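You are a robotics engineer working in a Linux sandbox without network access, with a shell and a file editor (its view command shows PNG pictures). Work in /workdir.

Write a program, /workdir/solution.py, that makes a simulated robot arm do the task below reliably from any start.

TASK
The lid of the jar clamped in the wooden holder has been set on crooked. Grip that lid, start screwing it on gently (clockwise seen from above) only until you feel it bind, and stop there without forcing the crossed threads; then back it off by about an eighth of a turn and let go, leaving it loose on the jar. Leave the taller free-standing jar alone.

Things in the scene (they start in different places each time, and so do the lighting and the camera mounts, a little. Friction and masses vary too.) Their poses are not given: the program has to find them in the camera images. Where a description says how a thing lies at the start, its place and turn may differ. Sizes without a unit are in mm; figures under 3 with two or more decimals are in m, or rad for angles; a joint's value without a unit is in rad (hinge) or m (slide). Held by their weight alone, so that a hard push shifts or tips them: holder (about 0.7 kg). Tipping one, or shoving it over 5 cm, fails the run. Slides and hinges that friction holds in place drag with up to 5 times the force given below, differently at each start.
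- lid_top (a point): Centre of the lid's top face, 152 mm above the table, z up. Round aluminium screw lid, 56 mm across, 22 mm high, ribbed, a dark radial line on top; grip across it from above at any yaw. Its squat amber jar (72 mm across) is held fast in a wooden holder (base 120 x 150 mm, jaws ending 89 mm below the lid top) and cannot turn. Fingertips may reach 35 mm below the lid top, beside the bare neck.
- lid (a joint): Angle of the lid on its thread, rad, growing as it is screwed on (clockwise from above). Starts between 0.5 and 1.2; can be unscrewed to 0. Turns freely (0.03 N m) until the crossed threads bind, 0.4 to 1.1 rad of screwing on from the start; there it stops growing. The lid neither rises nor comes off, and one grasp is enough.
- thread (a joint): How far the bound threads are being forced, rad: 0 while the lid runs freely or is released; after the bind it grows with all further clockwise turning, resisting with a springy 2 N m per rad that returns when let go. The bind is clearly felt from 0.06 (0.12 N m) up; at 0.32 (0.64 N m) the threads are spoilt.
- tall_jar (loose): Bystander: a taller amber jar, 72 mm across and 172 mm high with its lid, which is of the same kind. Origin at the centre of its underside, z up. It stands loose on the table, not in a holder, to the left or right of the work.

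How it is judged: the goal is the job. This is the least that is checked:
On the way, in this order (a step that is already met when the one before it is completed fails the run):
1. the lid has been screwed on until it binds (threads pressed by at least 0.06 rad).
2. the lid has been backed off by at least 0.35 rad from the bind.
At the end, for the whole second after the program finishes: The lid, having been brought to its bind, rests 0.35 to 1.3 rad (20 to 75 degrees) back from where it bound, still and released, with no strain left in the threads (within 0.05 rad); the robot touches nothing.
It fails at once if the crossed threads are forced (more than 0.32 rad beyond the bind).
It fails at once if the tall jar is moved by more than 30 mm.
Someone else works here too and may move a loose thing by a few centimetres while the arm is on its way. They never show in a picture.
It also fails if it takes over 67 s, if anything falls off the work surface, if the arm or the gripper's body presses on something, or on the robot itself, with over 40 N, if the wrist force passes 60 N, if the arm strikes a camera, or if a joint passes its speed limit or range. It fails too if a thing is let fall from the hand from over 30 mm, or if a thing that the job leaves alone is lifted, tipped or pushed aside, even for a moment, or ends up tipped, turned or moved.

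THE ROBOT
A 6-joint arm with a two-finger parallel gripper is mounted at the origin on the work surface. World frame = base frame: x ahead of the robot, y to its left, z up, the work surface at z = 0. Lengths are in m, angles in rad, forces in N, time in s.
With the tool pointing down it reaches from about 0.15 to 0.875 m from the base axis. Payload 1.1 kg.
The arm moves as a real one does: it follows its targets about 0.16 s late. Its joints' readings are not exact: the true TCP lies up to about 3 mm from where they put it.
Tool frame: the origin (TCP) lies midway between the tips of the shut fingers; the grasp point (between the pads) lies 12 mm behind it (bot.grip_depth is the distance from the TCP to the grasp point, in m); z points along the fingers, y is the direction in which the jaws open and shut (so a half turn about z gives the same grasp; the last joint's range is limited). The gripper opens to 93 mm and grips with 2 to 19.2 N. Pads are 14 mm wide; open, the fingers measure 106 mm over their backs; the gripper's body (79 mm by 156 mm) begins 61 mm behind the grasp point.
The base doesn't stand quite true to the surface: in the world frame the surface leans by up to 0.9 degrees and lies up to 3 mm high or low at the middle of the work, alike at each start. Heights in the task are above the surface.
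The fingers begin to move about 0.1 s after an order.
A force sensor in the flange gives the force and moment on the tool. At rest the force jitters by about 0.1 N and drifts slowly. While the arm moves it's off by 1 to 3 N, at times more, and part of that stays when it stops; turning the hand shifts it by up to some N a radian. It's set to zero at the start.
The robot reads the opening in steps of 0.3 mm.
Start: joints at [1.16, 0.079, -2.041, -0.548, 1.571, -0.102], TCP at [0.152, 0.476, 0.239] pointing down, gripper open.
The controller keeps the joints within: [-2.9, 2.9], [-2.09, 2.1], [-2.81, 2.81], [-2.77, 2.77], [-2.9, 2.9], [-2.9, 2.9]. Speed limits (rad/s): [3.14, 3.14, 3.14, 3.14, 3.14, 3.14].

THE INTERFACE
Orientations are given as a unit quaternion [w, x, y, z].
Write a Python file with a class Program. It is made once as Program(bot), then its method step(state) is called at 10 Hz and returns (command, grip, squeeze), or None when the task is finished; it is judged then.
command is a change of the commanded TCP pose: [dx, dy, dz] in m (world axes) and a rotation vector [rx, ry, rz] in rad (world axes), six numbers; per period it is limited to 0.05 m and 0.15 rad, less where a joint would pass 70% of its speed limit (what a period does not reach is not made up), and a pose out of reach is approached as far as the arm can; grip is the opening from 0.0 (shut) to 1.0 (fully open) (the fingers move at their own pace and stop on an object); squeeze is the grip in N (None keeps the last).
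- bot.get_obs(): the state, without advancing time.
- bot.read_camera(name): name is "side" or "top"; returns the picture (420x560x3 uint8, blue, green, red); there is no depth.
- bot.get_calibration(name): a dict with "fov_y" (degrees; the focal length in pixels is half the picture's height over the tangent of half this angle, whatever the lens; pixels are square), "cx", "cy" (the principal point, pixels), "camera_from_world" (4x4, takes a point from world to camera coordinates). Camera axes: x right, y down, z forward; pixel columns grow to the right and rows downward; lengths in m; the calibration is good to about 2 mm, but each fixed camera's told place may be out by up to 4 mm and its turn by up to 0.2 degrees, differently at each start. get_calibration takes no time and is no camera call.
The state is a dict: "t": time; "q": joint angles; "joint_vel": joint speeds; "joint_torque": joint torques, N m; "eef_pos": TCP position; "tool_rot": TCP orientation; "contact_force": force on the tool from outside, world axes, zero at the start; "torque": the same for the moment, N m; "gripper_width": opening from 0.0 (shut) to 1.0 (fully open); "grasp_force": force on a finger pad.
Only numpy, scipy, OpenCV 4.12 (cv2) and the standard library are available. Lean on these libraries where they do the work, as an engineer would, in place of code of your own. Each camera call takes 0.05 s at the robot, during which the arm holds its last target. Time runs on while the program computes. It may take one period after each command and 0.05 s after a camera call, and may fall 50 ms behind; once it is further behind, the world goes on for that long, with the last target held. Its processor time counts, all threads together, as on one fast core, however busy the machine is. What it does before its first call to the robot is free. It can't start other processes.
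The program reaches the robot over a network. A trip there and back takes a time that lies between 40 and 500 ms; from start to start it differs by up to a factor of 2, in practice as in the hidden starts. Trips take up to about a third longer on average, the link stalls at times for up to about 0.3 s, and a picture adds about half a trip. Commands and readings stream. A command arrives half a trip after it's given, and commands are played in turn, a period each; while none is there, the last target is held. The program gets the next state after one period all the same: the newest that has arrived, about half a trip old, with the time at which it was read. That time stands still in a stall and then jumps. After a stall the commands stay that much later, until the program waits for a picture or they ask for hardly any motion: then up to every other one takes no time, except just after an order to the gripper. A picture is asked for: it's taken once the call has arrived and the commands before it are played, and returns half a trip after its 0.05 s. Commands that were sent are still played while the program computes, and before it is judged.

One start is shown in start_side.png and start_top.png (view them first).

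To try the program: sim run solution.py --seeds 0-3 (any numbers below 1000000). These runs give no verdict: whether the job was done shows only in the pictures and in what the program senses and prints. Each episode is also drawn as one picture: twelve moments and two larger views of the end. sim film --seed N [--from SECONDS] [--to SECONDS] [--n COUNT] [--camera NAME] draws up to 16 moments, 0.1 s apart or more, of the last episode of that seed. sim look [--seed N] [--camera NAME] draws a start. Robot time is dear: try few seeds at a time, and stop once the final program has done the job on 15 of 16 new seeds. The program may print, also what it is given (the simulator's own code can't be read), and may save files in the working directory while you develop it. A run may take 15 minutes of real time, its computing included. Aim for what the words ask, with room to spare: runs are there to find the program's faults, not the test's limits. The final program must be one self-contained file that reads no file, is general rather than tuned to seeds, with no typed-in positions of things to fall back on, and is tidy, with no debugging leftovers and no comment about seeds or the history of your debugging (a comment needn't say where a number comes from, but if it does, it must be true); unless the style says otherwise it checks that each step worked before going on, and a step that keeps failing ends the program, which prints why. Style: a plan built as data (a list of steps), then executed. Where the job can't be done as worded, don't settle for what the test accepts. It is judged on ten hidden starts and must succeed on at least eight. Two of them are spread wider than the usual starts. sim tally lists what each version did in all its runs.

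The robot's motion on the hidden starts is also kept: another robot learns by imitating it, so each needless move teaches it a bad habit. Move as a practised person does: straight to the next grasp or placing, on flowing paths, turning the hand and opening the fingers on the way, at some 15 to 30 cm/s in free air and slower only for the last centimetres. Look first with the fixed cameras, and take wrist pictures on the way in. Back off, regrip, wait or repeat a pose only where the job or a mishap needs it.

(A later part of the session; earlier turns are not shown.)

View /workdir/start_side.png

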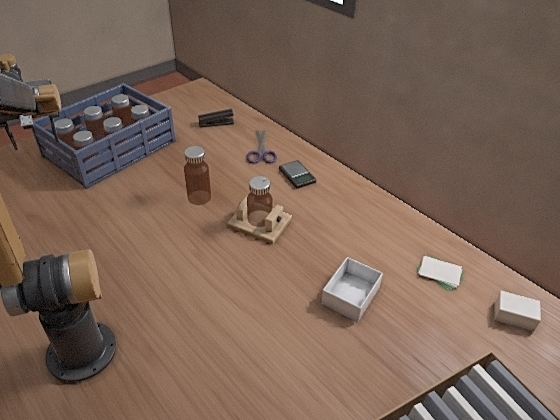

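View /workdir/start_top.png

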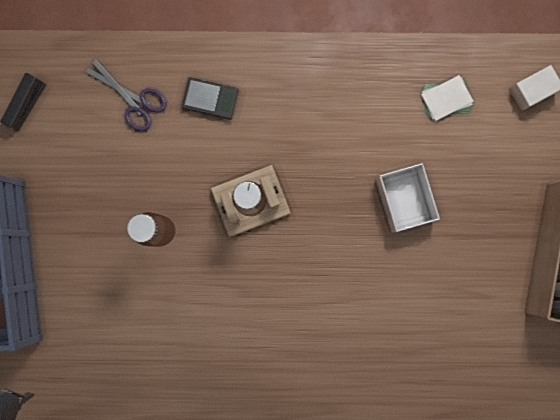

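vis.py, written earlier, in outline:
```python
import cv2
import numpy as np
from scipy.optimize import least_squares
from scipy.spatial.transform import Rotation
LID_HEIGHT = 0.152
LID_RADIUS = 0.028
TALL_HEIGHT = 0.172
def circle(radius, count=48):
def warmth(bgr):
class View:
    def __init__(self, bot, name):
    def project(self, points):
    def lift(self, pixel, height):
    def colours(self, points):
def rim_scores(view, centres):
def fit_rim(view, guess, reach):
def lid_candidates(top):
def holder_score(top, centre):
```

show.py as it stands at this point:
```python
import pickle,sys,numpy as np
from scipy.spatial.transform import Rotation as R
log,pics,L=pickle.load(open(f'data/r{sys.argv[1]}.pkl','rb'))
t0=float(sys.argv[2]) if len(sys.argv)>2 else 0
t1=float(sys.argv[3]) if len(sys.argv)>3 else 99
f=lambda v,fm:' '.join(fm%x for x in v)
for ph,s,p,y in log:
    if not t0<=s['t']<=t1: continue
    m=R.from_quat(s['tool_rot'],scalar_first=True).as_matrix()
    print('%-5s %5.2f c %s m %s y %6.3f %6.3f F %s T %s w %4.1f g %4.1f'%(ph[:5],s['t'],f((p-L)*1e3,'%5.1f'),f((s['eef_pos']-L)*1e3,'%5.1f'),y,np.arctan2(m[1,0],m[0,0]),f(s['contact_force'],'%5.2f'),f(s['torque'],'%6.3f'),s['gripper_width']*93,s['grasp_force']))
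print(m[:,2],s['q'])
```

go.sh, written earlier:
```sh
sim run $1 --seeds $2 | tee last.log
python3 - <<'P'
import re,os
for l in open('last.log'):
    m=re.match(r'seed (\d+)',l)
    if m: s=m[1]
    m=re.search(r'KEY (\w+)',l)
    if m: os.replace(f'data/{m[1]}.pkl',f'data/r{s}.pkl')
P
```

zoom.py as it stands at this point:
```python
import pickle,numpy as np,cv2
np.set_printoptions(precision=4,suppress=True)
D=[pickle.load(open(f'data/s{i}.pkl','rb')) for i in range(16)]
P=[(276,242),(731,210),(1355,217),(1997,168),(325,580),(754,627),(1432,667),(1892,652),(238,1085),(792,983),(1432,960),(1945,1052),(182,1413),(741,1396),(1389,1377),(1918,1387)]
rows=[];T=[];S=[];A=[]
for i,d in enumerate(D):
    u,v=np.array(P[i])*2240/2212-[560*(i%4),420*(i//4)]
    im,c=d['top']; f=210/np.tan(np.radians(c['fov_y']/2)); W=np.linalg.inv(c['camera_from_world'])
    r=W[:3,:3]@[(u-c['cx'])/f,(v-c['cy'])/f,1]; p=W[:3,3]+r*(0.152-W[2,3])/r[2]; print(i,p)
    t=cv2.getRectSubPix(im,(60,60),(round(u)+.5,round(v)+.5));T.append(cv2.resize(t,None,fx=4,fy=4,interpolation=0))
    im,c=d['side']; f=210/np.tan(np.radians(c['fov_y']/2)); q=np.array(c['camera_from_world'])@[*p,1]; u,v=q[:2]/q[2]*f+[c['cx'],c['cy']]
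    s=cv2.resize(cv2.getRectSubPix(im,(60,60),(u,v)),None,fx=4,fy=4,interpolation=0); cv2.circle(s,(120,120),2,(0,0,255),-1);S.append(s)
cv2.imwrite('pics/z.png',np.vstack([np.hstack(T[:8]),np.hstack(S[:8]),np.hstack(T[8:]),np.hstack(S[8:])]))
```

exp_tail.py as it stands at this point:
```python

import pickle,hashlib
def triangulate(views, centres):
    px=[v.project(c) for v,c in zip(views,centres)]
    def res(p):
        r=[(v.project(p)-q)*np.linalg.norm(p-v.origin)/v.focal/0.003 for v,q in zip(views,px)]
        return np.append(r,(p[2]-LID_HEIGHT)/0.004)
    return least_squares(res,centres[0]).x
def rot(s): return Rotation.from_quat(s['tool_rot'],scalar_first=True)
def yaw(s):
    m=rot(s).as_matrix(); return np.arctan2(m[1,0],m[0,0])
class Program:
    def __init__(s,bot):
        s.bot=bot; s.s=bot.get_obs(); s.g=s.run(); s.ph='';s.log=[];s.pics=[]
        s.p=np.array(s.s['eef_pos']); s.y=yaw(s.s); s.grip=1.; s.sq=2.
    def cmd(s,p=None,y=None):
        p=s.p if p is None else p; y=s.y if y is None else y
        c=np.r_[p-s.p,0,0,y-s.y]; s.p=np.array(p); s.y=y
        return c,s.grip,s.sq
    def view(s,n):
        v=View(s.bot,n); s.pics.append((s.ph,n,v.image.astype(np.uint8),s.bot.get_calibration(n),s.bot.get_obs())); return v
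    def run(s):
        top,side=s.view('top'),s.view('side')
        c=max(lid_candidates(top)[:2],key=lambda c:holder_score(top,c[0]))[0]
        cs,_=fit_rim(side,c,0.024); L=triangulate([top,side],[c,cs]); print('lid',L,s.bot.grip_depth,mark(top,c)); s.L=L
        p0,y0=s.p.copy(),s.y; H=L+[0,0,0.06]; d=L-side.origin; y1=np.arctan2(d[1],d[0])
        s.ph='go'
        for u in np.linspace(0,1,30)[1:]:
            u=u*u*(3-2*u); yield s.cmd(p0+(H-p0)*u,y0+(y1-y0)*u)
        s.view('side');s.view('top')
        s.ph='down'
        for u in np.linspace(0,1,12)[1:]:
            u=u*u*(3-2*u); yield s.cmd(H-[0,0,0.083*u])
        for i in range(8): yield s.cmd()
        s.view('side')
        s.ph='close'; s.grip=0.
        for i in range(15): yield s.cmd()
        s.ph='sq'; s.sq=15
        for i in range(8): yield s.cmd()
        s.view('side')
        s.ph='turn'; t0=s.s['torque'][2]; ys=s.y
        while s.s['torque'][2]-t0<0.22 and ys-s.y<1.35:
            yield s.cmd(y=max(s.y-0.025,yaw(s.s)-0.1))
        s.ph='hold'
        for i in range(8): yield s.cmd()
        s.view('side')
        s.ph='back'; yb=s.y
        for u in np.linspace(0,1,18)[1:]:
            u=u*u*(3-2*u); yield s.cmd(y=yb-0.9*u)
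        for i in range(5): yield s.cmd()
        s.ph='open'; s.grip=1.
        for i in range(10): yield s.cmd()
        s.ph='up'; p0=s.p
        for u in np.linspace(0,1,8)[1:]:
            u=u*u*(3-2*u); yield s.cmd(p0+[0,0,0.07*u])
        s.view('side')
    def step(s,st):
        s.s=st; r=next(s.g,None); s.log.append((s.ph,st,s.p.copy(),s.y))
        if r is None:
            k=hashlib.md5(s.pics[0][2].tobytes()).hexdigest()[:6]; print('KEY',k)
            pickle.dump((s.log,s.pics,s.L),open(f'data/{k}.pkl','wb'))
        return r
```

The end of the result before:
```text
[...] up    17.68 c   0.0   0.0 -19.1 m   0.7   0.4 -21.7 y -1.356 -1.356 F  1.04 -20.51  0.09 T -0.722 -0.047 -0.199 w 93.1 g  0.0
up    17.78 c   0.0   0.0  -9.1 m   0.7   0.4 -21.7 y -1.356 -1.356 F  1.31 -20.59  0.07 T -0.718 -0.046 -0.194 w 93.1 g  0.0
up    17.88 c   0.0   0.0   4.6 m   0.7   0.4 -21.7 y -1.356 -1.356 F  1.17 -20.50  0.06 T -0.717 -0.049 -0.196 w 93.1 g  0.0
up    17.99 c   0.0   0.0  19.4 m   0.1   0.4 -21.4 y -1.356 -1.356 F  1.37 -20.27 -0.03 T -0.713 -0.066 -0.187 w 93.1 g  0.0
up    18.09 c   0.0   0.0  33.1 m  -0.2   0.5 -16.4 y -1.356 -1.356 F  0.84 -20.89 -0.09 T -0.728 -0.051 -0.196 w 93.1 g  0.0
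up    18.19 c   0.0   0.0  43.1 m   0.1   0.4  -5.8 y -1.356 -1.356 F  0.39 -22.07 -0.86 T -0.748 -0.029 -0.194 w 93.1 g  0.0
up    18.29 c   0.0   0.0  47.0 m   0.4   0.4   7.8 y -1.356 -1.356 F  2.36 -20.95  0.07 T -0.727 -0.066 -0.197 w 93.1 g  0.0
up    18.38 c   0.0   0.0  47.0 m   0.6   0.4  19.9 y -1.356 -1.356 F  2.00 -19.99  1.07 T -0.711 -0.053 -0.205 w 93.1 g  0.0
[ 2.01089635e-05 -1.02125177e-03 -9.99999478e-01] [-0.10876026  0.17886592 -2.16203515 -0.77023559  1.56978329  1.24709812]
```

```bash
cd /workdir; cat > pz.py <<'E'
import pickle,sys
from vis import *
class B:
    def __init__(s,i,c): s.i,s.c=i,c
    def read_camera(s,n): return s.i
    def get_calibration(s,n): return s.c
rows=[]
for k in sys.argv[1:]:
    log,pics,L=pickle.load(open(f'data/r{k}.pkl','rb')); r=[]
    for ph,n,im,c,o in pics:
        v=View(B(im,c),n); p=np.round(v.project(L-[0,0,.03]))
        z=cv2.resize(cv2.getRectSubPix(im,(101,121),tuple(p)),None,fx=3,fy=3,interpolation=cv2.INTER_CUBIC); cv2.putText(z,f'{k} {ph} {o["t"]:.1f}',(3,15),0,.5,(0,255,0)); r.append(z)
    rows.append(np.hstack(r))
w=max(r.shape[1] for r in rows)
cv2.imwrite('pics/z.png',np.vstack([np.pad(r,((0,0),(0,w-r.shape[1]),(0,0))) for r in rows]))
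E
python3 pz.py 0 1; python3 show.py 1 5.2 | awk 'NR<14 || NR%2==0' | cut -c1-12,52-
```

View /workdir/pics/z.png

View /workdir/pics/film_18_0.png

```text
down   5.30  y  0.956  0.956 F -1.70 -1.04  0.33 T -0.002  0.002  0.004 w 93.1 g  0.0
down   5.40  y  0.956  0.956 F -1.79 -1.15  0.43 T  0.001 -0.007  0.007 w 93.1 g  0.0
close  5.49  y  0.956  0.956 F -1.64 -1.04  0.25 T -0.007 -0.006  0.008 w 93.1 g  0.0
close  5.78  y  0.956  0.956 F -1.74 -1.00  0.36 T -0.003 -0.001  0.009 w 93.1 g  0.0
close  5.87  y  0.956  0.956 F -1.53 -0.85  0.57 T -0.002 -0.002  0.014 w 93.1 g  0.0
close  5.97  y  0.956  0.956 F -2.07 -0.81  0.53 T  0.001 -0.001  0.004 w 74.7 g  0.0
close  6.08  y  0.956  0.956 F -1.94 -1.51  2.37 T -0.075 -0.025  0.009 w 55.8 g  2.0
close  6.18  y  0.956  0.956 F -2.30 -1.39  2.18 T -0.113  0.047  0.005 w 55.8 g  2.0
close  6.28  y  0.956  0.956 F -2.39 -1.35  2.28 T -0.118  0.054  0.002 w 55.8 g  2.0
close  6.38  y  0.956  0.956 F -2.48 -1.22  1.93 T -0.123  0.054  0.011 w 55.8 g  2.0
close  6.48  y  0.956  0.956 F -2.27 -1.24  2.04 T -0.118  0.056  0.011 w 55.8 g  2.0
close  6.58  y  0.956  0.956 F -2.44 -1.43  2.08 T -0.112  0.045  0.010 w 55.8 g  2.0
close  6.67  y  0.956  0.956 F -2.50 -1.38  2.37 T -0.112  0.055  0.016 w 55.8 g  2.0
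close  6.78  y  0.956  0.956 F -2.37 -1.42  2.03 T -0.112  0.053  0.011 w 55.8 g  2.0
close  6.98  y  0.956  0.956 F -2.46 -1.34  1.83 T -0.108  0.050  0.014 w 55.8 g  2.0
sq     7.17  y  0.956  0.956 F -2.27 -1.23  2.05 T -0.110  0.055  0.016 w 55.8 g  2.0
sq     7.38  y  0.956  0.956 F -2.51 -1.24  2.11 T -0.140  0.060  0.011 w 55.8 g 15.0
sq     7.58  y  0.956  0.956 F -2.54 -1.59  2.24 T -0.137  0.050  0.016 w 55.8 g 15.0
sq     7.78  y  0.956  0.956 F -2.39 -1.32  2.17 T -0.132  0.047  0.013 w 55.8 g 15.0
turn   7.97  y  0.931  0.956 F -2.34 -1.47  2.09 T -0.134  0.055  0.015 w 55.8 g 15.0
turn   8.36  y  0.881  0.954 F -2.56 -1.72  2.10 T -0.134  0.059  0.017 w 55.8 g 15.0
turn   8.57  y  0.831  0.915 F -2.77 -1.28  2.20 T -0.103  0.025  0.071 w 55.8 g 15.0
turn   8.77  y  0.781  0.866 F -2.50 -1.40  2.62 T -0.128  0.029  0.076 w 55.8 g 15.0
turn   8.96  y  0.731  0.818 F -3.88 -1.36  2.59 T -0.138  0.058  0.074 w 55.8 g 15.0
turn   9.16  y  0.681  0.768 F -3.80 -1.91  3.66 T -0.131  0.077  0.058 w 55.8 g 15.0
turn   9.37  y  0.631  0.716 F -4.53 -1.80  3.60 T -0.120  0.140  0.066 w 55.8 g 15.0
turn   9.55  y  0.581  0.670 F -4.87 -0.97  3.84 T -0.099  0.186  0.078 w 55.8 g 15.0
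turn   9.74  y  0.531  0.622 F -5.59 -1.30  4.64 T -0.076  0.235  0.067 w 55.8 g 15.0
turn   9.96  y  0.481  0.568 F -6.48 -2.16  3.60 T -0.185  0.241  0.059 w 55.8 g 15.0
turn  10.17  y  0.431  0.516 F -6.49 -1.89  4.77 T -0.192  0.256  0.056 w 55.8 g 15.0
turn  10.37  y  0.381  0.466 F -6.97 -2.11  4.20 T -0.195  0.283  0.050 w 55.8 g 15.0
turn  10.57  y  0.331  0.416 F -7.28 -1.42  3.82 T -0.179  0.247  0.068 w 55.8 g 15.0
turn  10.77  y  0.281  0.366 F -7.81 -1.60  4.13 T -0.160  0.264  0.049 w 55.8 g 15.0
turn  10.96  y  0.231  0.319 F -7.99 -0.90  4.79 T -0.130  0.290  0.049 w 55.8 g 15.0
turn  11.16  y  0.181  0.269 F -8.36 -1.09  3.92 T -0.098  0.304  0.039 w 55.8 g 15.0
turn  11.36  y  0.131  0.220 F -8.49 -0.48  4.43 T -0.062  0.318  0.035 w 55.8 g 15.0
turn  11.56  y  0.081  0.171 F -9.22 -0.27  4.37 T -0.006  0.317  0.045 w 55.8 g 15.0
turn  11.76  y  0.031  0.121 F -9.25  0.27  4.10 T  0.048  0.337  0.029 w 55.8 g 15.0
turn  11.96  y -0.019  0.071 F -7.75  0.03  3.67 T  0.029  0.009  0.084 w 55.8 g 15.0
turn  12.16  y -0.069  0.021 F -7.94  0.15  3.11 T -0.038  0.005  0.075 w 55.8 g 15.0
turn  12.37  y -0.119 -0.031 F -8.85  0.05  3.11 T -0.044 -0.000  0.080 w 55.8 g 15.0
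turn  12.55  y -0.169 -0.077 F -8.61  0.53  3.96 T -0.052 -0.006  0.076 w 55.8 g 15.0
turn  12.76  y -0.219 -0.129 F -9.85  0.82  3.97 T -0.050  0.005  0.071 w 55.8 g 15.0
turn  12.97  y -0.269 -0.181 F -9.23  1.19  4.01 T -0.041 -0.003  0.070 w 55.8 g 15.0
turn  13.17  y -0.319 -0.231 F -9.87  1.59  4.29 T -0.044  0.003  0.055 w 55.8 g 15.0
turn  13.36  y -0.369 -0.279 F -9.57  1.48  4.02 T -0.037  0.008  0.062 w 55.8 g 15.0
hold  13.57  y -0.394 -0.331 F -9.93  1.67  4.00 T -0.035  0.005  0.048 w 55.8 g 15.0
hold  13.77  y -0.394 -0.379 F -9.85  2.37  3.31 T -0.027  0.018  0.052 w 55.8 g 15.0
hold  13.96  y -0.394 -0.393 F -10.55  2.56  3.28 T -0.021  0.016  0.051 w 55.8 g 15.0
hold  14.16  y -0.394 -0.394 F -10.33  2.62  3.50 T -0.022  0.010  0.045 w 55.8 g 15.0
back  14.34  y -0.403 -0.394 F -10.45  2.70  3.43 T -0.031  0.019  0.052 w 55.8 g 15.0
back  14.76  y -0.468 -0.396 F -9.92  2.90  3.46 T -0.009 -0.053  0.057 w 55.8 g 15.0
back  14.95  y -0.582 -0.418 F -10.83  2.32  3.94 T -0.025  0.013  0.058 w 55.8 g 15.0
back  15.14  y -0.726 -0.489 F -10.74  2.28  4.47 T -0.032  0.008  0.044 w 55.8 g 15.0
back  15.35  y -0.884 -0.612 F -10.46  3.17  4.35 T -0.018 -0.006  0.026 w 55.8 g 15.0
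back  15.53  y -1.037 -0.745 F -11.58  5.01  3.90 T -0.012  0.003  0.016 w 55.8 g 15.0
back  15.75  y -1.168 -0.914 F -11.81  6.62  3.28 T  0.003 -0.008 -0.012 w 55.8 g 15.0
back  15.95  y -1.260 -1.062 F -11.34  6.36  4.24 T  0.002 -0.022 -0.035 w 55.8 g 15.0
back  16.16  y -1.294 -1.189 F -11.45  8.22  3.94 T  0.002 -0.031 -0.044 w 55.8 g 15.0
back  16.36  y -1.294 -1.267 F -11.30  8.24  3.87 T  0.000 -0.036 -0.049 w 55.8 g 15.0
back  16.54  y -1.294 -1.291 F -11.40  8.39  4.18 T -0.003 -0.035 -0.053 w 55.8 g 15.0
open  16.75  y -1.294 -1.294 F -11.23  8.68  4.45 T  0.013 -0.079 -0.059 w 55.8 g 15.0
open  16.95  y -1.294 -1.294 F -11.30  8.37  4.18 T  0.015 -0.085 -0.059 w 55.8 g 15.0
open  17.15  y -1.294 -1.295 F -10.73  8.65  0.17 T  0.023  0.046 -0.183 w 89.9 g  0.0
open  17.36  y -1.294 -1.295 F -10.80  8.56  0.41 T  0.021  0.048 -0.187 w 92.8 g  0.0
open  17.52  y -1.294 -1.295 F -10.72  8.49  0.05 T  0.021  0.051 -0.183 w 93.1 g  0.0
up    17.75  y -1.294 -1.295 F -10.82  8.54  0.22 T  0.026  0.055 -0.186 w 93.1 g  0.0
up    17.96  y -1.294 -1.294 F -11.10  8.95 -0.29 T  0.023  0.062 -0.178 w 93.1 g  0.0
up    18.15  y -1.294 -1.294 F -10.77  8.65 -0.68 T  0.030  0.054 -0.184 w 93.1 g  0.0
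up    18.33  y -1.294 -1.294 F -10.11  8.71 -0.40 T  0.020  0.054 -0.196 w 93.1 g  0.0
[-2.42456547 0.27376663  0.39492756 -1.8471956  -0.67107539  1.57079773  1.56816998]
```

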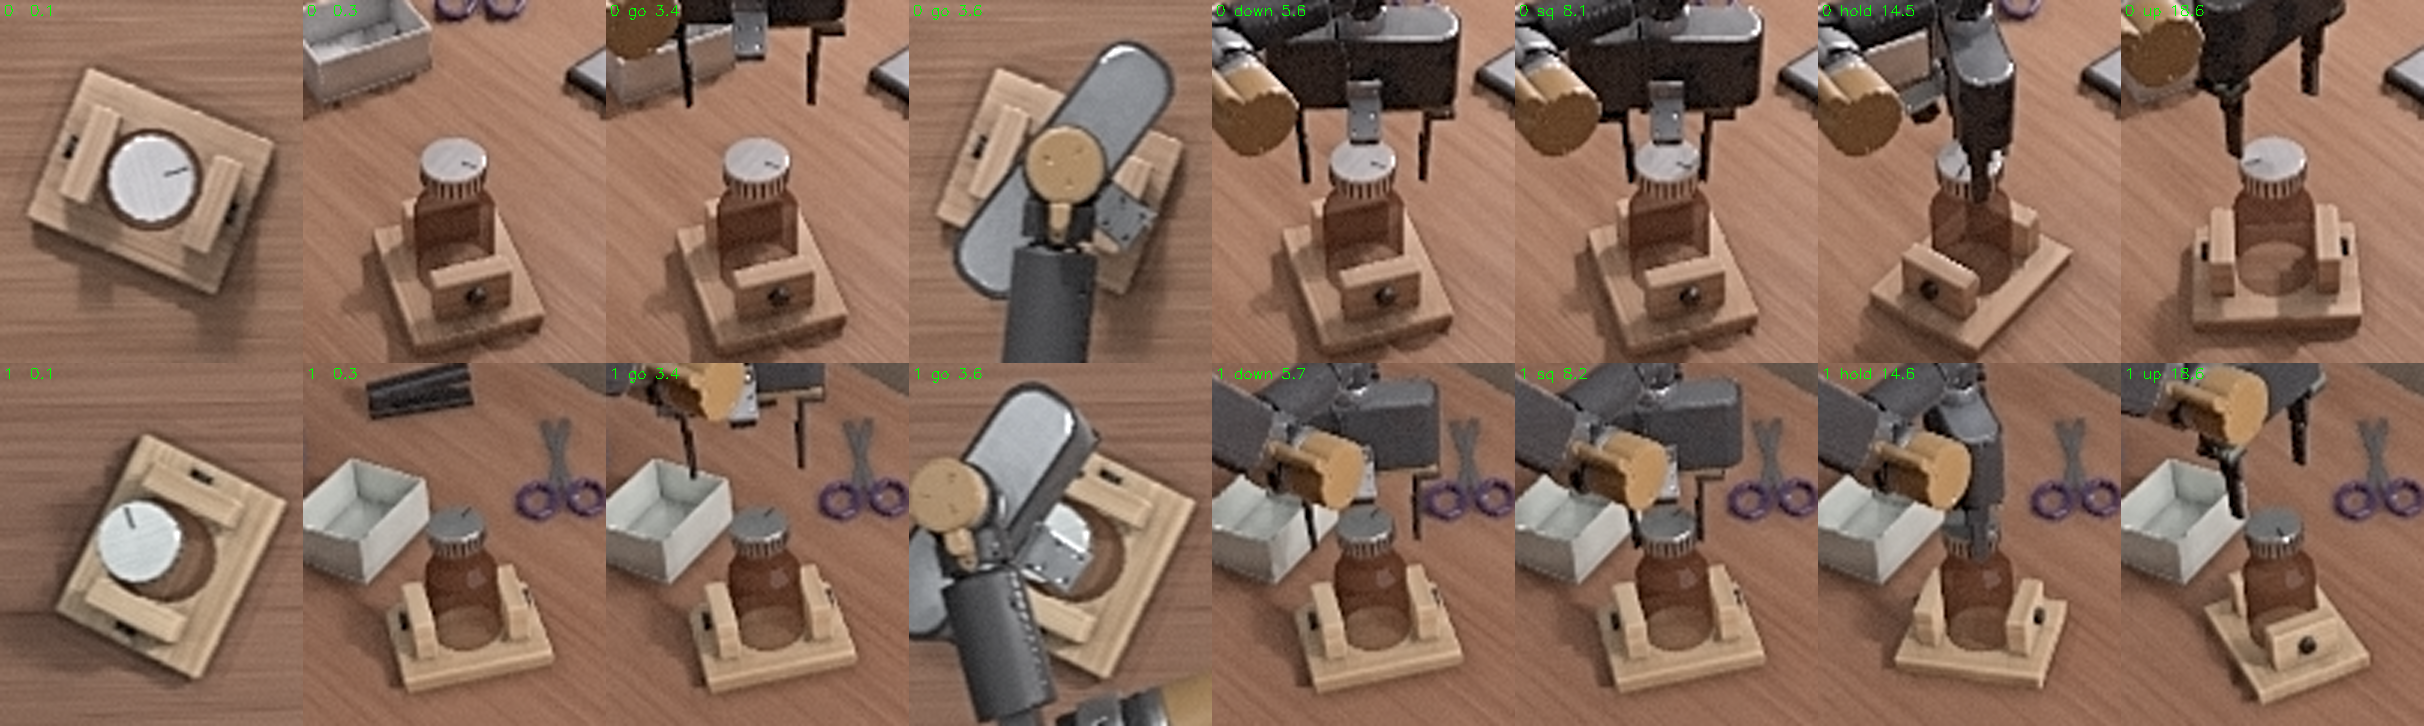

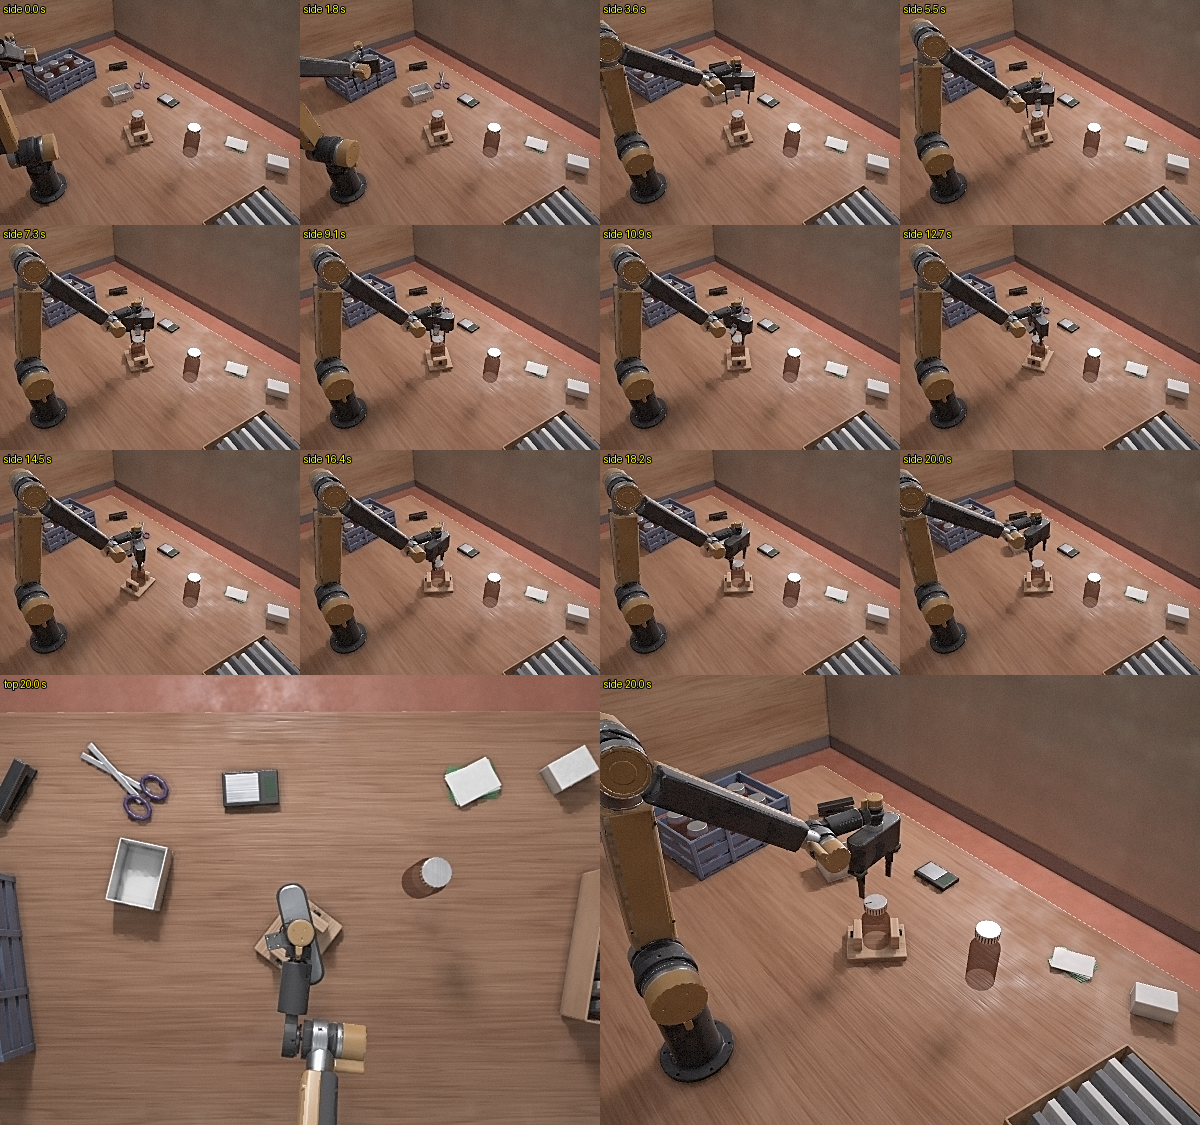

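```bash
cd /workdir; python3 - <<'E'
s=open('exp_tail.py').read()
a=s.index("        s.ph='close'"); b=s.index("        s.ph='up'")
s=s[:a]+'''        s.ph='close'; s.grip=0.; s.sq=4; f0=s.s['contact_force'][2]
        for i in range(7): yield s.cmd()
        s.ph='sq'; s.sq=19.2
        for i in range(3): yield s.cmd()
        def pr(F):
            p=s.p.copy(); p[2]=max(L[2]-0.032,p[2]-1.2e-5*(F-(s.s['contact_force'][2]-f0))); return p
        s.ph='press'
        for i in range(20): yield s.cmd(pr(20))
        s.view('side')
        s.ph='turn'; t0=s.s['torque'][2]; ys=s.y
        while s.s['torque'][2]-t0<0.28 and ys-s.y<1.35:
            yield s.cmd(pr(20),y=max(s.y-0.03,yaw(s.s)-0.11))
        s.ph='hold'
        for i in range(8): yield s.cmd(pr(20))
        s.view('side')
        s.ph='back'; yb=s.y
        for u in np.linspace(0,1,18)[1:]:
            u=u*u*(3-2*u); yield s.cmd(pr(20),y=yb+0.9*u)
        for i in range(10): yield s.cmd(pr(0))
        s.ph='open'; s.grip=1.
        for i in range(6): yield s.cmd()
'''+s[b:]
s=s.replace('0.083*u','0.080*u')
open('exp_tail.py','w').write(s)
E
cat vis.py exp_tail.py > exp.py; bash go.sh exp.py 0-2; python3 show.py 0 5.5 | cut -c1-12,26-; python3 pz.py 0 1 2
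```

View /workdir/pics/z.png

```text
seed 0: ran (20.34 s)
  peaks (forces smoothed over 0.04 s; joint_speed as a share of its limit): {'wrist_N': 23.43, 'joint_speed': 0.25}
  printed:
    lid [ 0.48812346 -0.00260991  0.14837543] 0.0115 (np.float64(4.956735075663896), np.float32(0.36678463))
    KEY 8ec022
seed 1: ran (20.0 s)
  peaks (forces smoothed over 0.04 s; joint_speed as a share of its limit): {'wrist_N': 20.02, 'joint_speed': 0.25}
  printed:
    lid [0.55568219 0.20865889 0.1462222 ] 0.0115 (np.float64(0.41887902047863906), np.float32(0.388142))
    KEY 018e34
seed 2: ran (20.81 s)
  peaks (forces smoothed over 0.04 s; joint_speed as a share of its limit): {'wrist_N': 22.36, 'joint_speed': 0.25}
  printed:
    lid [0.53665551 0.05601679 0.1518112 ] 0.0115 (np.float64(5.270894341022875), np.float32(0.50451136))
    KEY 02cb9b
seed 0 drawn, picture: /workdir/pics/film_21_0.png
seed 1 drawn, picture: /workdir/pics/film_21_1.png
seed 2 drawn, picture: /workdir/pics/film_21_2.png
3 run
close  5.73  -20.0 m   0.3   0.6 -19.0 y  0.894  0.894 F  3.51 -1.39  0.25 T -0.048 -0.132 -0.015 w 93.1 g  0.0
close  5.83  -20.0 m   0.3   0.6 -19.1 y  0.894  0.894 F  3.41 -1.31 -0.23 T -0.048 -0.124 -0.017 w 90.9 g  0.0
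close  5.93  -20.0 m   0.3   0.6 -19.0 y  0.894  0.894 F  3.45 -1.06 -0.28 T -0.043 -0.121 -0.022 w 67.9 g  0.0
close  6.03  -20.0 m   0.1   0.5 -19.2 y  0.894  0.894 F  1.65 -0.94  1.47 T  0.010  0.311 -0.025 w 55.8 g  4.0
close  6.13  -20.0 m   0.1   0.6 -19.2 y  0.894  0.894 F  1.91 -1.02  1.25 T -0.016  0.178 -0.023 w 55.8 g  4.0
close  6.23  -20.0 m   0.1   0.5 -19.2 y  0.894  0.894 F  1.95 -0.97  1.36 T -0.027  0.168 -0.029 w 55.8 g  4.0
sq     6.33  -20.0 m   0.1   0.6 -19.2 y  0.894  0.894 F  2.14 -1.06  1.14 T -0.021  0.172 -0.023 w 55.8 g  4.0
sq     6.42  -20.0 m   0.1   0.5 -19.2 y  0.894  0.894 F  1.89 -1.07  1.05 T -0.015  0.185 -0.019 w 55.5 g 19.3
sq     6.53  -20.0 m   0.1   0.5 -19.2 y  0.894  0.894 F  1.83 -1.02  1.23 T -0.023  0.197 -0.025 w 55.5 g 19.2
press  6.63  -20.2 m   0.1   0.5 -19.2 y  0.894  0.894 F  1.84 -0.90  1.52 T -0.026  0.194 -0.022 w 55.5 g 19.2
press  6.72  -20.4 m   0.1   0.5 -19.2 y  0.894  0.894 F  2.13 -1.17  1.55 T -0.020  0.193 -0.024 w 55.5 g 19.2
press  6.83  -20.7 m   0.1   0.5 -19.2 y  0.894  0.894 F  1.59 -0.88  1.55 T -0.027  0.193 -0.012 w 55.5 g 19.2
press  6.92  -20.9 m   0.1   0.6 -19.2 y  0.894  0.894 F  1.87 -0.84  1.24 T -0.011  0.190 -0.027 w 55.5 g 19.2
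press  7.03  -21.1 m   0.2   0.5 -19.3 y  0.894  0.894 F  0.97 -1.31  3.14 T  0.003  0.394 -0.030 w 55.5 g 19.2
press  7.13  -21.3 m   0.3   0.5 -19.3 y  0.894  0.894 F  0.36 -0.60  4.39 T  0.063  0.444 -0.029 w 55.5 g 19.2
press  7.23  -21.4 m   0.5   0.5 -19.3 y  0.894  0.894 F  0.35 -0.30  5.82 T  0.092  0.527 -0.023 w 55.5 g 19.2
press  7.33  -21.6 m   0.7   0.5 -19.3 y  0.894  0.894 F  0.05 -0.50  6.30 T  0.095  0.569 -0.029 w 55.5 g 19.2
press  7.43  -21.8 m   0.8   0.5 -19.3 y  0.894  0.894 F  0.02 -0.62  7.18 T  0.100  0.607 -0.026 w 55.5 g 19.2
press  7.53  -21.9 m   1.0   0.5 -19.3 y  0.894  0.894 F  0.02 -0.56  7.62 T  0.111  0.631 -0.027 w 55.5 g 19.2
press  7.62  -22.1 m   1.1   0.5 -19.3 y  0.894  0.894 F -0.20 -0.40  7.91 T  0.116  0.670 -0.027 w 55.5 g 19.2
press  7.73  -22.2 m   1.2   0.5 -19.3 y  0.894  0.894 F -0.15 -0.24  8.95 T  0.133  0.699 -0.036 w 55.5 g 19.2
press  7.81  -22.3 m   1.3   0.5 -19.4 y  0.894  0.894 F -0.17 -0.43  9.04 T  0.135  0.721 -0.034 w 55.5 g 19.2
press  7.93  -22.4 m   1.4   0.4 -19.3 y  0.894  0.894 F -0.17 -0.21  9.81 T  0.149  0.751 -0.039 w 55.5 g 19.2
press  8.02  -22.6 m   1.5   0.4 -19.3 y  0.894  0.894 F -0.50 -0.56 10.51 T  0.152  0.778 -0.029 w 55.5 g 19.2
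press  8.12  -22.7 m   1.6   0.4 -19.4 y  0.894  0.894 F -0.71 -0.27 10.87 T  0.155  0.809 -0.019 w 55.5 g 19.2
press  8.22  -22.8 m   1.7   0.4 -19.4 y  0.894  0.894 F -0.72 -0.48 11.53 T  0.153  0.835 -0.043 w 55.5 g 19.2
press  8.33  -22.9 m   1.8   0.4 -19.4 y  0.894  0.894 F -0.87 -0.79 11.87 T  0.162  0.866 -0.032 w 55.5 g 19.2
press  8.43  -22.9 m   1.8   0.4 -19.4 y  0.894  0.894 F -1.26 -0.60 12.36 T  0.162  0.894 -0.031 w 55.5 g 19.2
press  8.52  -23.0 m   1.9   0.4 -19.4 y  0.894  0.894 F -1.32 -0.43 12.45 T  0.168  0.905 -0.034 w 55.5 g 19.2
turn   8.63  -23.1 m   2.0   0.4 -19.4 y  0.864  0.894 F -1.24 -0.53 12.70 T  0.173  0.928 -0.024 w 55.5 g 19.2
turn   8.93  -23.2 m   2.1   0.4 -19.4 y  0.834  0.894 F -1.53 -0.43 13.87 T  0.183  0.974 -0.034 w 55.5 g 19.2
turn   9.02  -23.3 m   2.1   0.4 -19.4 y  0.804  0.891 F -1.74 -0.47 13.85 T  0.182  0.991 -0.022 w 55.5 g 19.2
turn   9.12  -23.3 m   2.2   0.4 -19.4 y  0.774  0.871 F -1.62 -0.84 14.37 T  0.153  0.990  0.019 w 55.5 g 19.2
turn   9.22  -23.4 m   2.2   0.3 -19.4 y  0.744  0.847 F -1.54 -1.79 13.99 T  0.115  0.955  0.060 w 55.5 g 19.2
turn   9.32  -23.5 m   2.3   0.3 -19.4 y  0.714  0.816 F -0.84 -1.38 14.46 T  0.078  0.957  0.061 w 55.5 g 19.2
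turn   9.42  -23.5 m   2.4   0.3 -19.4 y  0.684  0.788 F -0.96 -2.19 14.45 T  0.039  0.955  0.061 w 55.5 g 19.2
turn   9.53  -23.6 m   2.4   0.3 -19.4 y  0.654  0.756 F -0.41 -2.45 14.34 T -0.005  0.937  0.050 w 55.5 g 19.2
turn   9.61  -23.7 m   2.5   0.3 -19.4 y  0.624  0.733 F -0.19 -3.12 15.36 T -0.023  0.950  0.053 w 55.5 g 19.2
turn   9.72  -23.7 m   2.5   0.2 -19.4 y  0.599  0.709 F -0.52 -3.36 14.59 T -0.058  0.925  0.051 w 55.5 g 19.2
turn   9.82  -23.8 m   2.5   0.2 -19.4 y  0.572  0.682 F  0.25 -3.44 15.25 T -0.063  0.923  0.050 w 55.5 g 19.2
turn   9.93  -23.8 m   2.6   0.2 -19.4 y  0.543  0.653 F  0.20 -3.60 15.58 T -0.078  0.921  0.050 w 55.5 g 19.2
turn  10.03  -23.9 m   2.6   0.2 -19.4 y  0.515  0.625 F -0.29 -3.40 14.66 T -0.101  0.926  0.046 w 55.5 g 19.2
turn  10.12  -24.0 m   2.7   0.2 -19.4 y  0.488  0.598 F  0.68 -3.37 15.53 T -0.090  0.900  0.036 w 55.5 g 19.2
turn  10.22  -24.0 m   2.7   0.1 -19.4 y  0.461  0.571 F  0.01 -4.23 15.93 T -0.135  0.901  0.042 w 55.5 g 19.2
turn  10.31  -24.0 m   2.7   0.1 -19.4 y  0.437  0.547 F  0.67 -5.24 15.98 T -0.145  0.896  0.033 w 55.5 g 19.2
turn  10.42  -24.1 m   2.8   0.1 -19.4 y  0.407  0.517 F  0.63 -4.83 16.61 T -0.158  0.887  0.036 w 55.5 g 19.2
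turn  10.53  -24.1 m   2.8   0.1 -19.4 y  0.378  0.488 F  0.76 -5.40 16.44 T -0.181  0.885  0.037 w 55.5 g 19.2
turn  10.62  -24.2 m   2.9   0.1 -19.4 y  0.354  0.464 F  1.22 -5.87 16.72 T -0.199  0.870  0.034 w 55.5 g 19.2
turn  10.72  -24.2 m   2.9   0.1 -19.4 y  0.325  0.435 F  1.31 -6.31 16.95 T -0.218  0.858  0.022 w 55.5 g 19.2
turn  10.82  -24.2 m   2.9   0.0 -19.4 y  0.299  0.409 F  1.10 -6.77 16.85 T -0.244  0.857  0.029 w 55.5 g 19.2
turn  10.91  -24.3 m   3.0   0.0 -19.4 y  0.274  0.384 F  2.14 -6.71 16.70 T -0.272  0.840  0.024 w 55.5 g 19.2
turn  11.03  -24.3 m   3.0  -0.0 -19.4 y  0.244  0.352 F  1.77 -7.26 16.93 T -0.295  0.826  0.017 w 55.5 g 19.2
turn  11.12  -24.4 m   3.0  -0.0 -19.4 y  0.215  0.325 F  1.44 -7.77 16.75 T -0.331  0.831  0.018 w 55.5 g 19.2
turn  11.21  -24.4 m   3.1  -0.1 -19.4 y  0.193  0.303 F  1.61 -7.27 16.46 T -0.347  0.816  0.017 w 55.5 g 19.2
turn  11.32  -24.4 m   3.1  -0.1 -19.4 y  0.163  0.272 F  1.25 -8.35 16.78 T -0.376  0.806  0.015 w 55.5 g 19.2
turn  11.43  -24.5 m   3.1  -0.1 -19.4 y  0.133  0.243 F  2.34 -8.93 16.43 T -0.390  0.785  0.013 w 55.5 g 19.2
turn  11.53  -24.5 m   3.2  -0.1 -19.4 y  0.107  0.217 F  2.17 -8.79 16.98 T -0.403  0.767  0.007 w 55.5 g 19.2
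turn  11.62  -24.5 m   3.2  -0.2 -19.4 y  0.081  0.191 F  2.04 -9.18 17.90 T -0.425  0.764  0.006 w 55.5 g 19.2
turn  11.72  -24.6 m   3.2  -0.2 -19.4 y  0.055  0.165 F  2.74 -9.75 17.57 T -0.454  0.727 -0.004 w 55.5 g 19.2
turn  11.82  -24.6 m   3.3  -0.2 -19.4 y  0.026  0.136 F  2.66 -10.07 17.33 T -0.478  0.729 -0.001 w 55.5 g 19.2
turn  11.91  -24.6 m   3.3  -0.2 -19.4 y  0.001  0.111 F  3.51 -10.24 17.71 T -0.500  0.673  0.015 w 55.5 g 19.2
turn  12.02  -24.7 m   3.4  -0.2 -19.4 y -0.027  0.083 F  3.77 -10.91 16.47 T -0.522  0.560  0.068 w 55.5 g 19.2
turn  12.12  -24.7 m   3.5  -0.2 -19.4 y -0.054  0.056 F  5.22 -10.08 16.20 T -0.411  0.357  0.118 w 55.5 g 19.2
turn  12.22  -24.8 m   3.7  -0.1 -19.4 y -0.080  0.030 F  6.23 -9.90 14.92 T -0.356  0.088  0.161 w 55.5 g 19.2
turn  12.32  -24.8 m   3.9   0.1 -19.4 y -0.109  0.001 F  7.57 -8.79 13.95 T -0.229 -0.158  0.165 w 55.5 g 19.2
turn  12.41  -24.9 m   4.0   0.1 -19.4 y -0.131 -0.021 F  7.46 -9.09 13.49 T -0.212 -0.199  0.163 w 55.5 g 19.2
turn  12.52  -25.0 m   4.1   0.2 -19.4 y -0.160 -0.050 F  8.66 -9.15 13.53 T -0.202 -0.252  0.161 w 55.5 g 19.2
turn  12.60  -25.1 m   4.2   0.2 -19.4 y -0.183 -0.073 F  8.88 -9.35 14.27 T -0.201 -0.245  0.155 w 55.5 g 19.2
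turn  12.71  -25.1 m   4.2   0.2 -19.4 y -0.212 -0.102 F  8.36 -10.29 14.38 T -0.223 -0.242  0.153 w 55.5 g 19.2
turn  12.82  -25.2 m   4.3   0.2 -19.4 y -0.242 -0.132 F  8.60 -10.35 14.36 T -0.237 -0.255  0.144 w 55.5 g 19.2
turn  12.93  -25.3 m   4.4   0.1 -19.4 y -0.268 -0.158 F  8.37 -11.20 14.47 T -0.262 -0.239  0.154 w 55.5 g 19.2
turn  13.02  -25.3 m   4.4   0.1 -19.4 y -0.292 -0.182 F  8.89 -11.54 14.56 T -0.279 -0.257  0.154 w 55.5 g 19.2
turn  13.12  -25.4 m   4.5   0.1 -19.4 y -0.320 -0.210 F  8.06 -11.00 15.05 T -0.277 -0.248  0.161 w 55.5 g 19.2
turn  13.22  -25.4 m   4.5   0.1 -19.4 y -0.350 -0.240 F  8.01 -12.07 15.03 T -0.303 -0.247  0.151 w 55.5 g 19.2
turn  13.32  -25.5 m   4.6   0.1 -19.4 y -0.376 -0.266 F  7.88 -12.49 15.12 T -0.329 -0.227  0.154 w 55.5 g 19.2
turn  13.42  -25.6 m   4.7   0.1 -19.4 y -0.400 -0.290 F  7.78 -11.63 15.45 T -0.322 -0.231  0.160 w 55.5 g 19.2
turn  13.52  -25.6 m   4.7   0.1 -19.4 y -0.428 -0.318 F  7.57 -11.65 15.69 T -0.328 -0.243  0.157 w 55.5 g 19.2
turn  13.62  -25.7 m   4.8   0.1 -19.4 y -0.458 -0.348 F  7.84 -13.17 15.13 T -0.374 -0.255  0.144 w 55.5 g 19.2
hold  13.72  -25.7 m   4.8   0.1 -19.4 y -0.458 -0.374 F  7.60 -13.07 15.47 T -0.375 -0.252  0.145 w 55.5 g 19.2
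hold  13.82  -25.8 m   4.9   0.1 -19.4 y -0.458 -0.398 F  7.85 -13.62 15.75 T -0.390 -0.241  0.144 w 55.5 g 19.2
hold  13.92  -25.8 m   4.9   0.1 -19.4 y -0.458 -0.426 F  7.12 -13.77 15.89 T -0.399 -0.235  0.144 w 55.5 g 19.2
hold  14.00  -25.9 m   4.9   0.1 -19.4 y -0.458 -0.443 F  7.49 -13.23 16.54 T -0.394 -0.229  0.148 w 55.5 g 19.2
hold  14.12  -25.9 m   5.0   0.1 -19.4 y -0.458 -0.453 F  6.98 -13.52 16.53 T -0.405 -0.150  0.152 w 55.5 g 19.2
hold  14.22  -25.9 m   5.0   0.1 -19.4 y -0.458 -0.455 F  6.65 -13.39 17.00 T -0.410 -0.077  0.160 w 55.5 g 19.2
hold  14.32  -26.0 m   5.0   0.1 -19.4 y -0.458 -0.455 F  6.08 -13.50 17.46 T -0.403 -0.014  0.158 w 55.5 g 19.2
hold  14.41  -26.0 m   5.0   0.1 -19.4 y -0.458 -0.455 F  5.72 -13.51 17.70 T -0.414  0.045  0.151 w 55.5 g 19.2
back  14.51  -26.0 m   5.0   0.0 -19.4 y -0.449 -0.455 F  5.55 -13.39 18.07 T -0.404  0.096  0.153 w 55.5 g 19.2
back  14.86  -26.0 m   5.0   0.0 -19.4 y -0.423 -0.456 F  4.69 -13.65 18.54 T -0.399  0.235  0.150 w 55.5 g 19.2
back  14.93  -26.0 m   5.0   0.1 -19.5 y -0.384 -0.455 F  4.76 -13.59 18.48 T -0.398  0.248  0.150 w 55.5 g 19.2
back  15.06  -26.1 m   5.0   0.1 -19.4 y -0.332 -0.445 F  4.52 -13.10 18.90 T -0.365  0.270  0.132 w 55.5 g 19.2
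back  15.15  -26.1 m   5.0   0.1 -19.4 y -0.270 -0.426 F  3.95 -12.79 18.69 T -0.309  0.271  0.093 w 55.5 g 19.2
back  15.25  -26.1 m   5.1   0.1 -19.5 y -0.201 -0.393 F  5.20 -12.17 18.89 T -0.252  0.247  0.022 w 55.5 g 19.2
back  15.35  -26.1 m   5.0   0.2 -19.5 y -0.126 -0.349 F  5.33 -12.21 18.33 T -0.203  0.247 -0.069 w 55.5 g 19.2
back  15.46  -26.1 m   5.1   0.2 -19.4 y -0.047 -0.289 F  5.49 -10.28 19.36 T -0.117  0.250 -0.171 w 55.5 g 19.2
back  15.55  -26.1 m   5.1   0.3 -19.4 y  0.032 -0.230 F  5.26 -10.85 18.41 T -0.041  0.253 -0.227 w 55.5 g 19.2
back  15.65  -26.1 m   5.1   0.4 -19.4 y  0.110 -0.158 F  6.33 -9.67 18.63 T  0.057  0.256 -0.231 w 55.5 g 19.2
back  15.75  -26.2 m   5.1   0.5 -19.5 y  0.185 -0.082 F  6.04 -8.07 19.06 T  0.146  0.288 -0.216 w 55.5 g 19.2
back  15.86  -26.2 m   5.1   0.6 -19.5 y  0.254  0.002 F  5.02 -6.11 19.26 T  0.266  0.370 -0.207 w 55.5 g 19.2
back  15.95  -26.2 m   5.1   0.7 -19.5 y  0.316  0.074 F  4.55 -4.90 19.79 T  0.347  0.449 -0.199 w 55.5 g 19.2
back  16.06  -26.2 m   5.1   0.7 -19.5 y  0.368  0.155 F  4.10 -4.38 20.40 T  0.454  0.594 -0.193 w 55.5 g 19.2
back  16.16  -26.2 m   5.1   0.8 -19.5 y  0.408  0.226 F  2.49 -2.99 20.87 T  0.566  0.756 -0.181 w 55.5 g 19.2
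back  16.24  -26.1 m   5.1   0.9 -19.5 y  0.433  0.280 F  1.78 -2.51 21.73 T  0.642  0.895 -0.183 w 55.5 g 19.2
back  16.36  -26.1 m   5.1   0.9 -19.5 y  0.442  0.343 F  2.76 -2.48 20.63 T  0.585  0.697 -0.163 w 55.5 g 19.2
back  16.40  -25.9 m   5.1   0.9 -19.5 y  0.442  0.362 F  1.56 -2.06 20.74 T  0.632  0.748 -0.164 w 55.5 g 19.2
back  16.56  -25.6 m   5.1   1.0 -19.5 y  0.442  0.416 F  1.06 -0.71 21.35 T  0.746  0.926 -0.165 w 55.5 g 19.2
back  16.66  -25.4 m   5.1   1.0 -19.5 y  0.442  0.433 F  0.50 -0.12 21.79 T  0.779  1.008 -0.150 w 55.5 g 19.2
back  16.76  -25.1 m   5.1   1.0 -19.5 y  0.442  0.439 F  0.35  0.18 21.72 T  0.777  1.001 -0.158 w 55.5 g 19.2
back  16.83  -24.8 m   5.1   1.0 -19.5 y  0.442  0.440 F  1.01 -0.02 21.81 T  0.763  0.910 -0.147 w 55.5 g 19.2
back  16.95  -24.6 m   5.1   1.0 -19.5 y  0.442  0.441 F  2.02 -0.38 22.39 T  0.740  0.758 -0.156 w 55.5 g 19.2
back  17.06  -24.3 m   5.1   1.0 -19.5 y  0.442  0.441 F  2.62 -0.26 21.85 T  0.725  0.656 -0.151 w 55.5 g 19.2
back  17.14  -24.1 m   5.0   1.0 -19.5 y  0.442  0.441 F  4.55 -0.35 19.48 T  0.681  0.319 -0.153 w 55.5 g 19.2
back  17.25  -23.9 m   5.0   1.0 -19.4 y  0.442  0.441 F  5.74 -0.66 17.20 T  0.636  0.013 -0.155 w 55.5 g 19.2
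back  17.33  -23.7 m   5.0   1.0 -19.4 y  0.442  0.441 F  7.47 -0.96 15.43 T  0.597 -0.222 -0.149 w 55.5 g 19.2
open  17.46  -23.7 m   4.9   1.0 -19.4 y  0.442  0.441 F  9.24 -1.23 13.21 T  0.551 -0.538 -0.151 w 55.5 g 19.2
open  17.55  -23.7 m   4.9   1.0 -19.3 y  0.442  0.441 F 10.54 -1.50 11.61 T  0.511 -0.743 -0.149 w 55.5 g 19.2
open  17.66  -23.7 m   4.7   0.8 -19.5 y  0.442  0.441 F 10.02 -3.15  4.40 T -0.056 -0.568 -0.064 w 56.0 g  0.9
open  17.76  -23.7 m   0.3   0.6 -23.0 y  0.442  0.442 F  6.41 -4.34 -0.28 T -0.151 -0.222 -0.054 w 76.1 g  0.0
open  17.86  -23.7 m   0.2   0.5 -23.1 y  0.442  0.442 F  6.94 -3.96 -0.22 T -0.149 -0.236 -0.051 w 90.9 g  0.0
open  17.96  -23.7 m   0.2   0.5 -23.1 y  0.442  0.442 F  7.03 -4.29 -0.10 T -0.149 -0.242 -0.052 w 92.8 g  0.0
up    18.06  -19.8 m   0.1   0.5 -23.1 y  0.442  0.442 F  7.11 -4.32 -0.08 T -0.151 -0.249 -0.052 w 92.8 g  0.0
up    18.15   -9.8 m   0.1   0.5 -23.1 y  0.442  0.442 F  7.25 -4.27  0.20 T -0.145 -0.246 -0.055 w 93.1 g  0.0
up    18.24    3.9 m  -0.0   0.5 -23.2 y  0.442  0.442 F  6.86 -4.61 -0.16 T -0.150 -0.255 -0.058 w 93.1 g  0.0
up    18.36   18.8 m  -1.2   0.7 -21.7 y  0.442  0.442 F  6.93 -4.84 -0.04 T -0.170 -0.241 -0.055 w 93.1 g  0.0
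up    18.38   32.5 m  -1.3   0.7 -20.9 y  0.442  0.442 F  7.18 -4.29  0.01 T -0.161 -0.250 -0.052 w 93.1 g  0.0
up    18.55   42.5 m  -0.1   0.5  -3.0 y  0.442  0.442 F  6.25 -4.35  0.65 T -0.163 -0.240 -0.062 w 93.1 g  0.0
up    18.65   46.3 m   0.0   0.5   5.0 y  0.442  0.442 F  6.65 -4.10 -1.38 T -0.164 -0.248 -0.050 w 93.1 g  0.0
up    18.76   46.3 m  -0.3   0.5  16.6 y  0.442  0.442 F  7.13 -4.56  0.22 T -0.157 -0.261 -0.059 w 93.1 g  0.0
[-2.59232425543e-04 -9.99996556e-01] [-0.10918524  0.18403611 -2.16609871 -0.7767169   1.57092164 -0.55117726]
```

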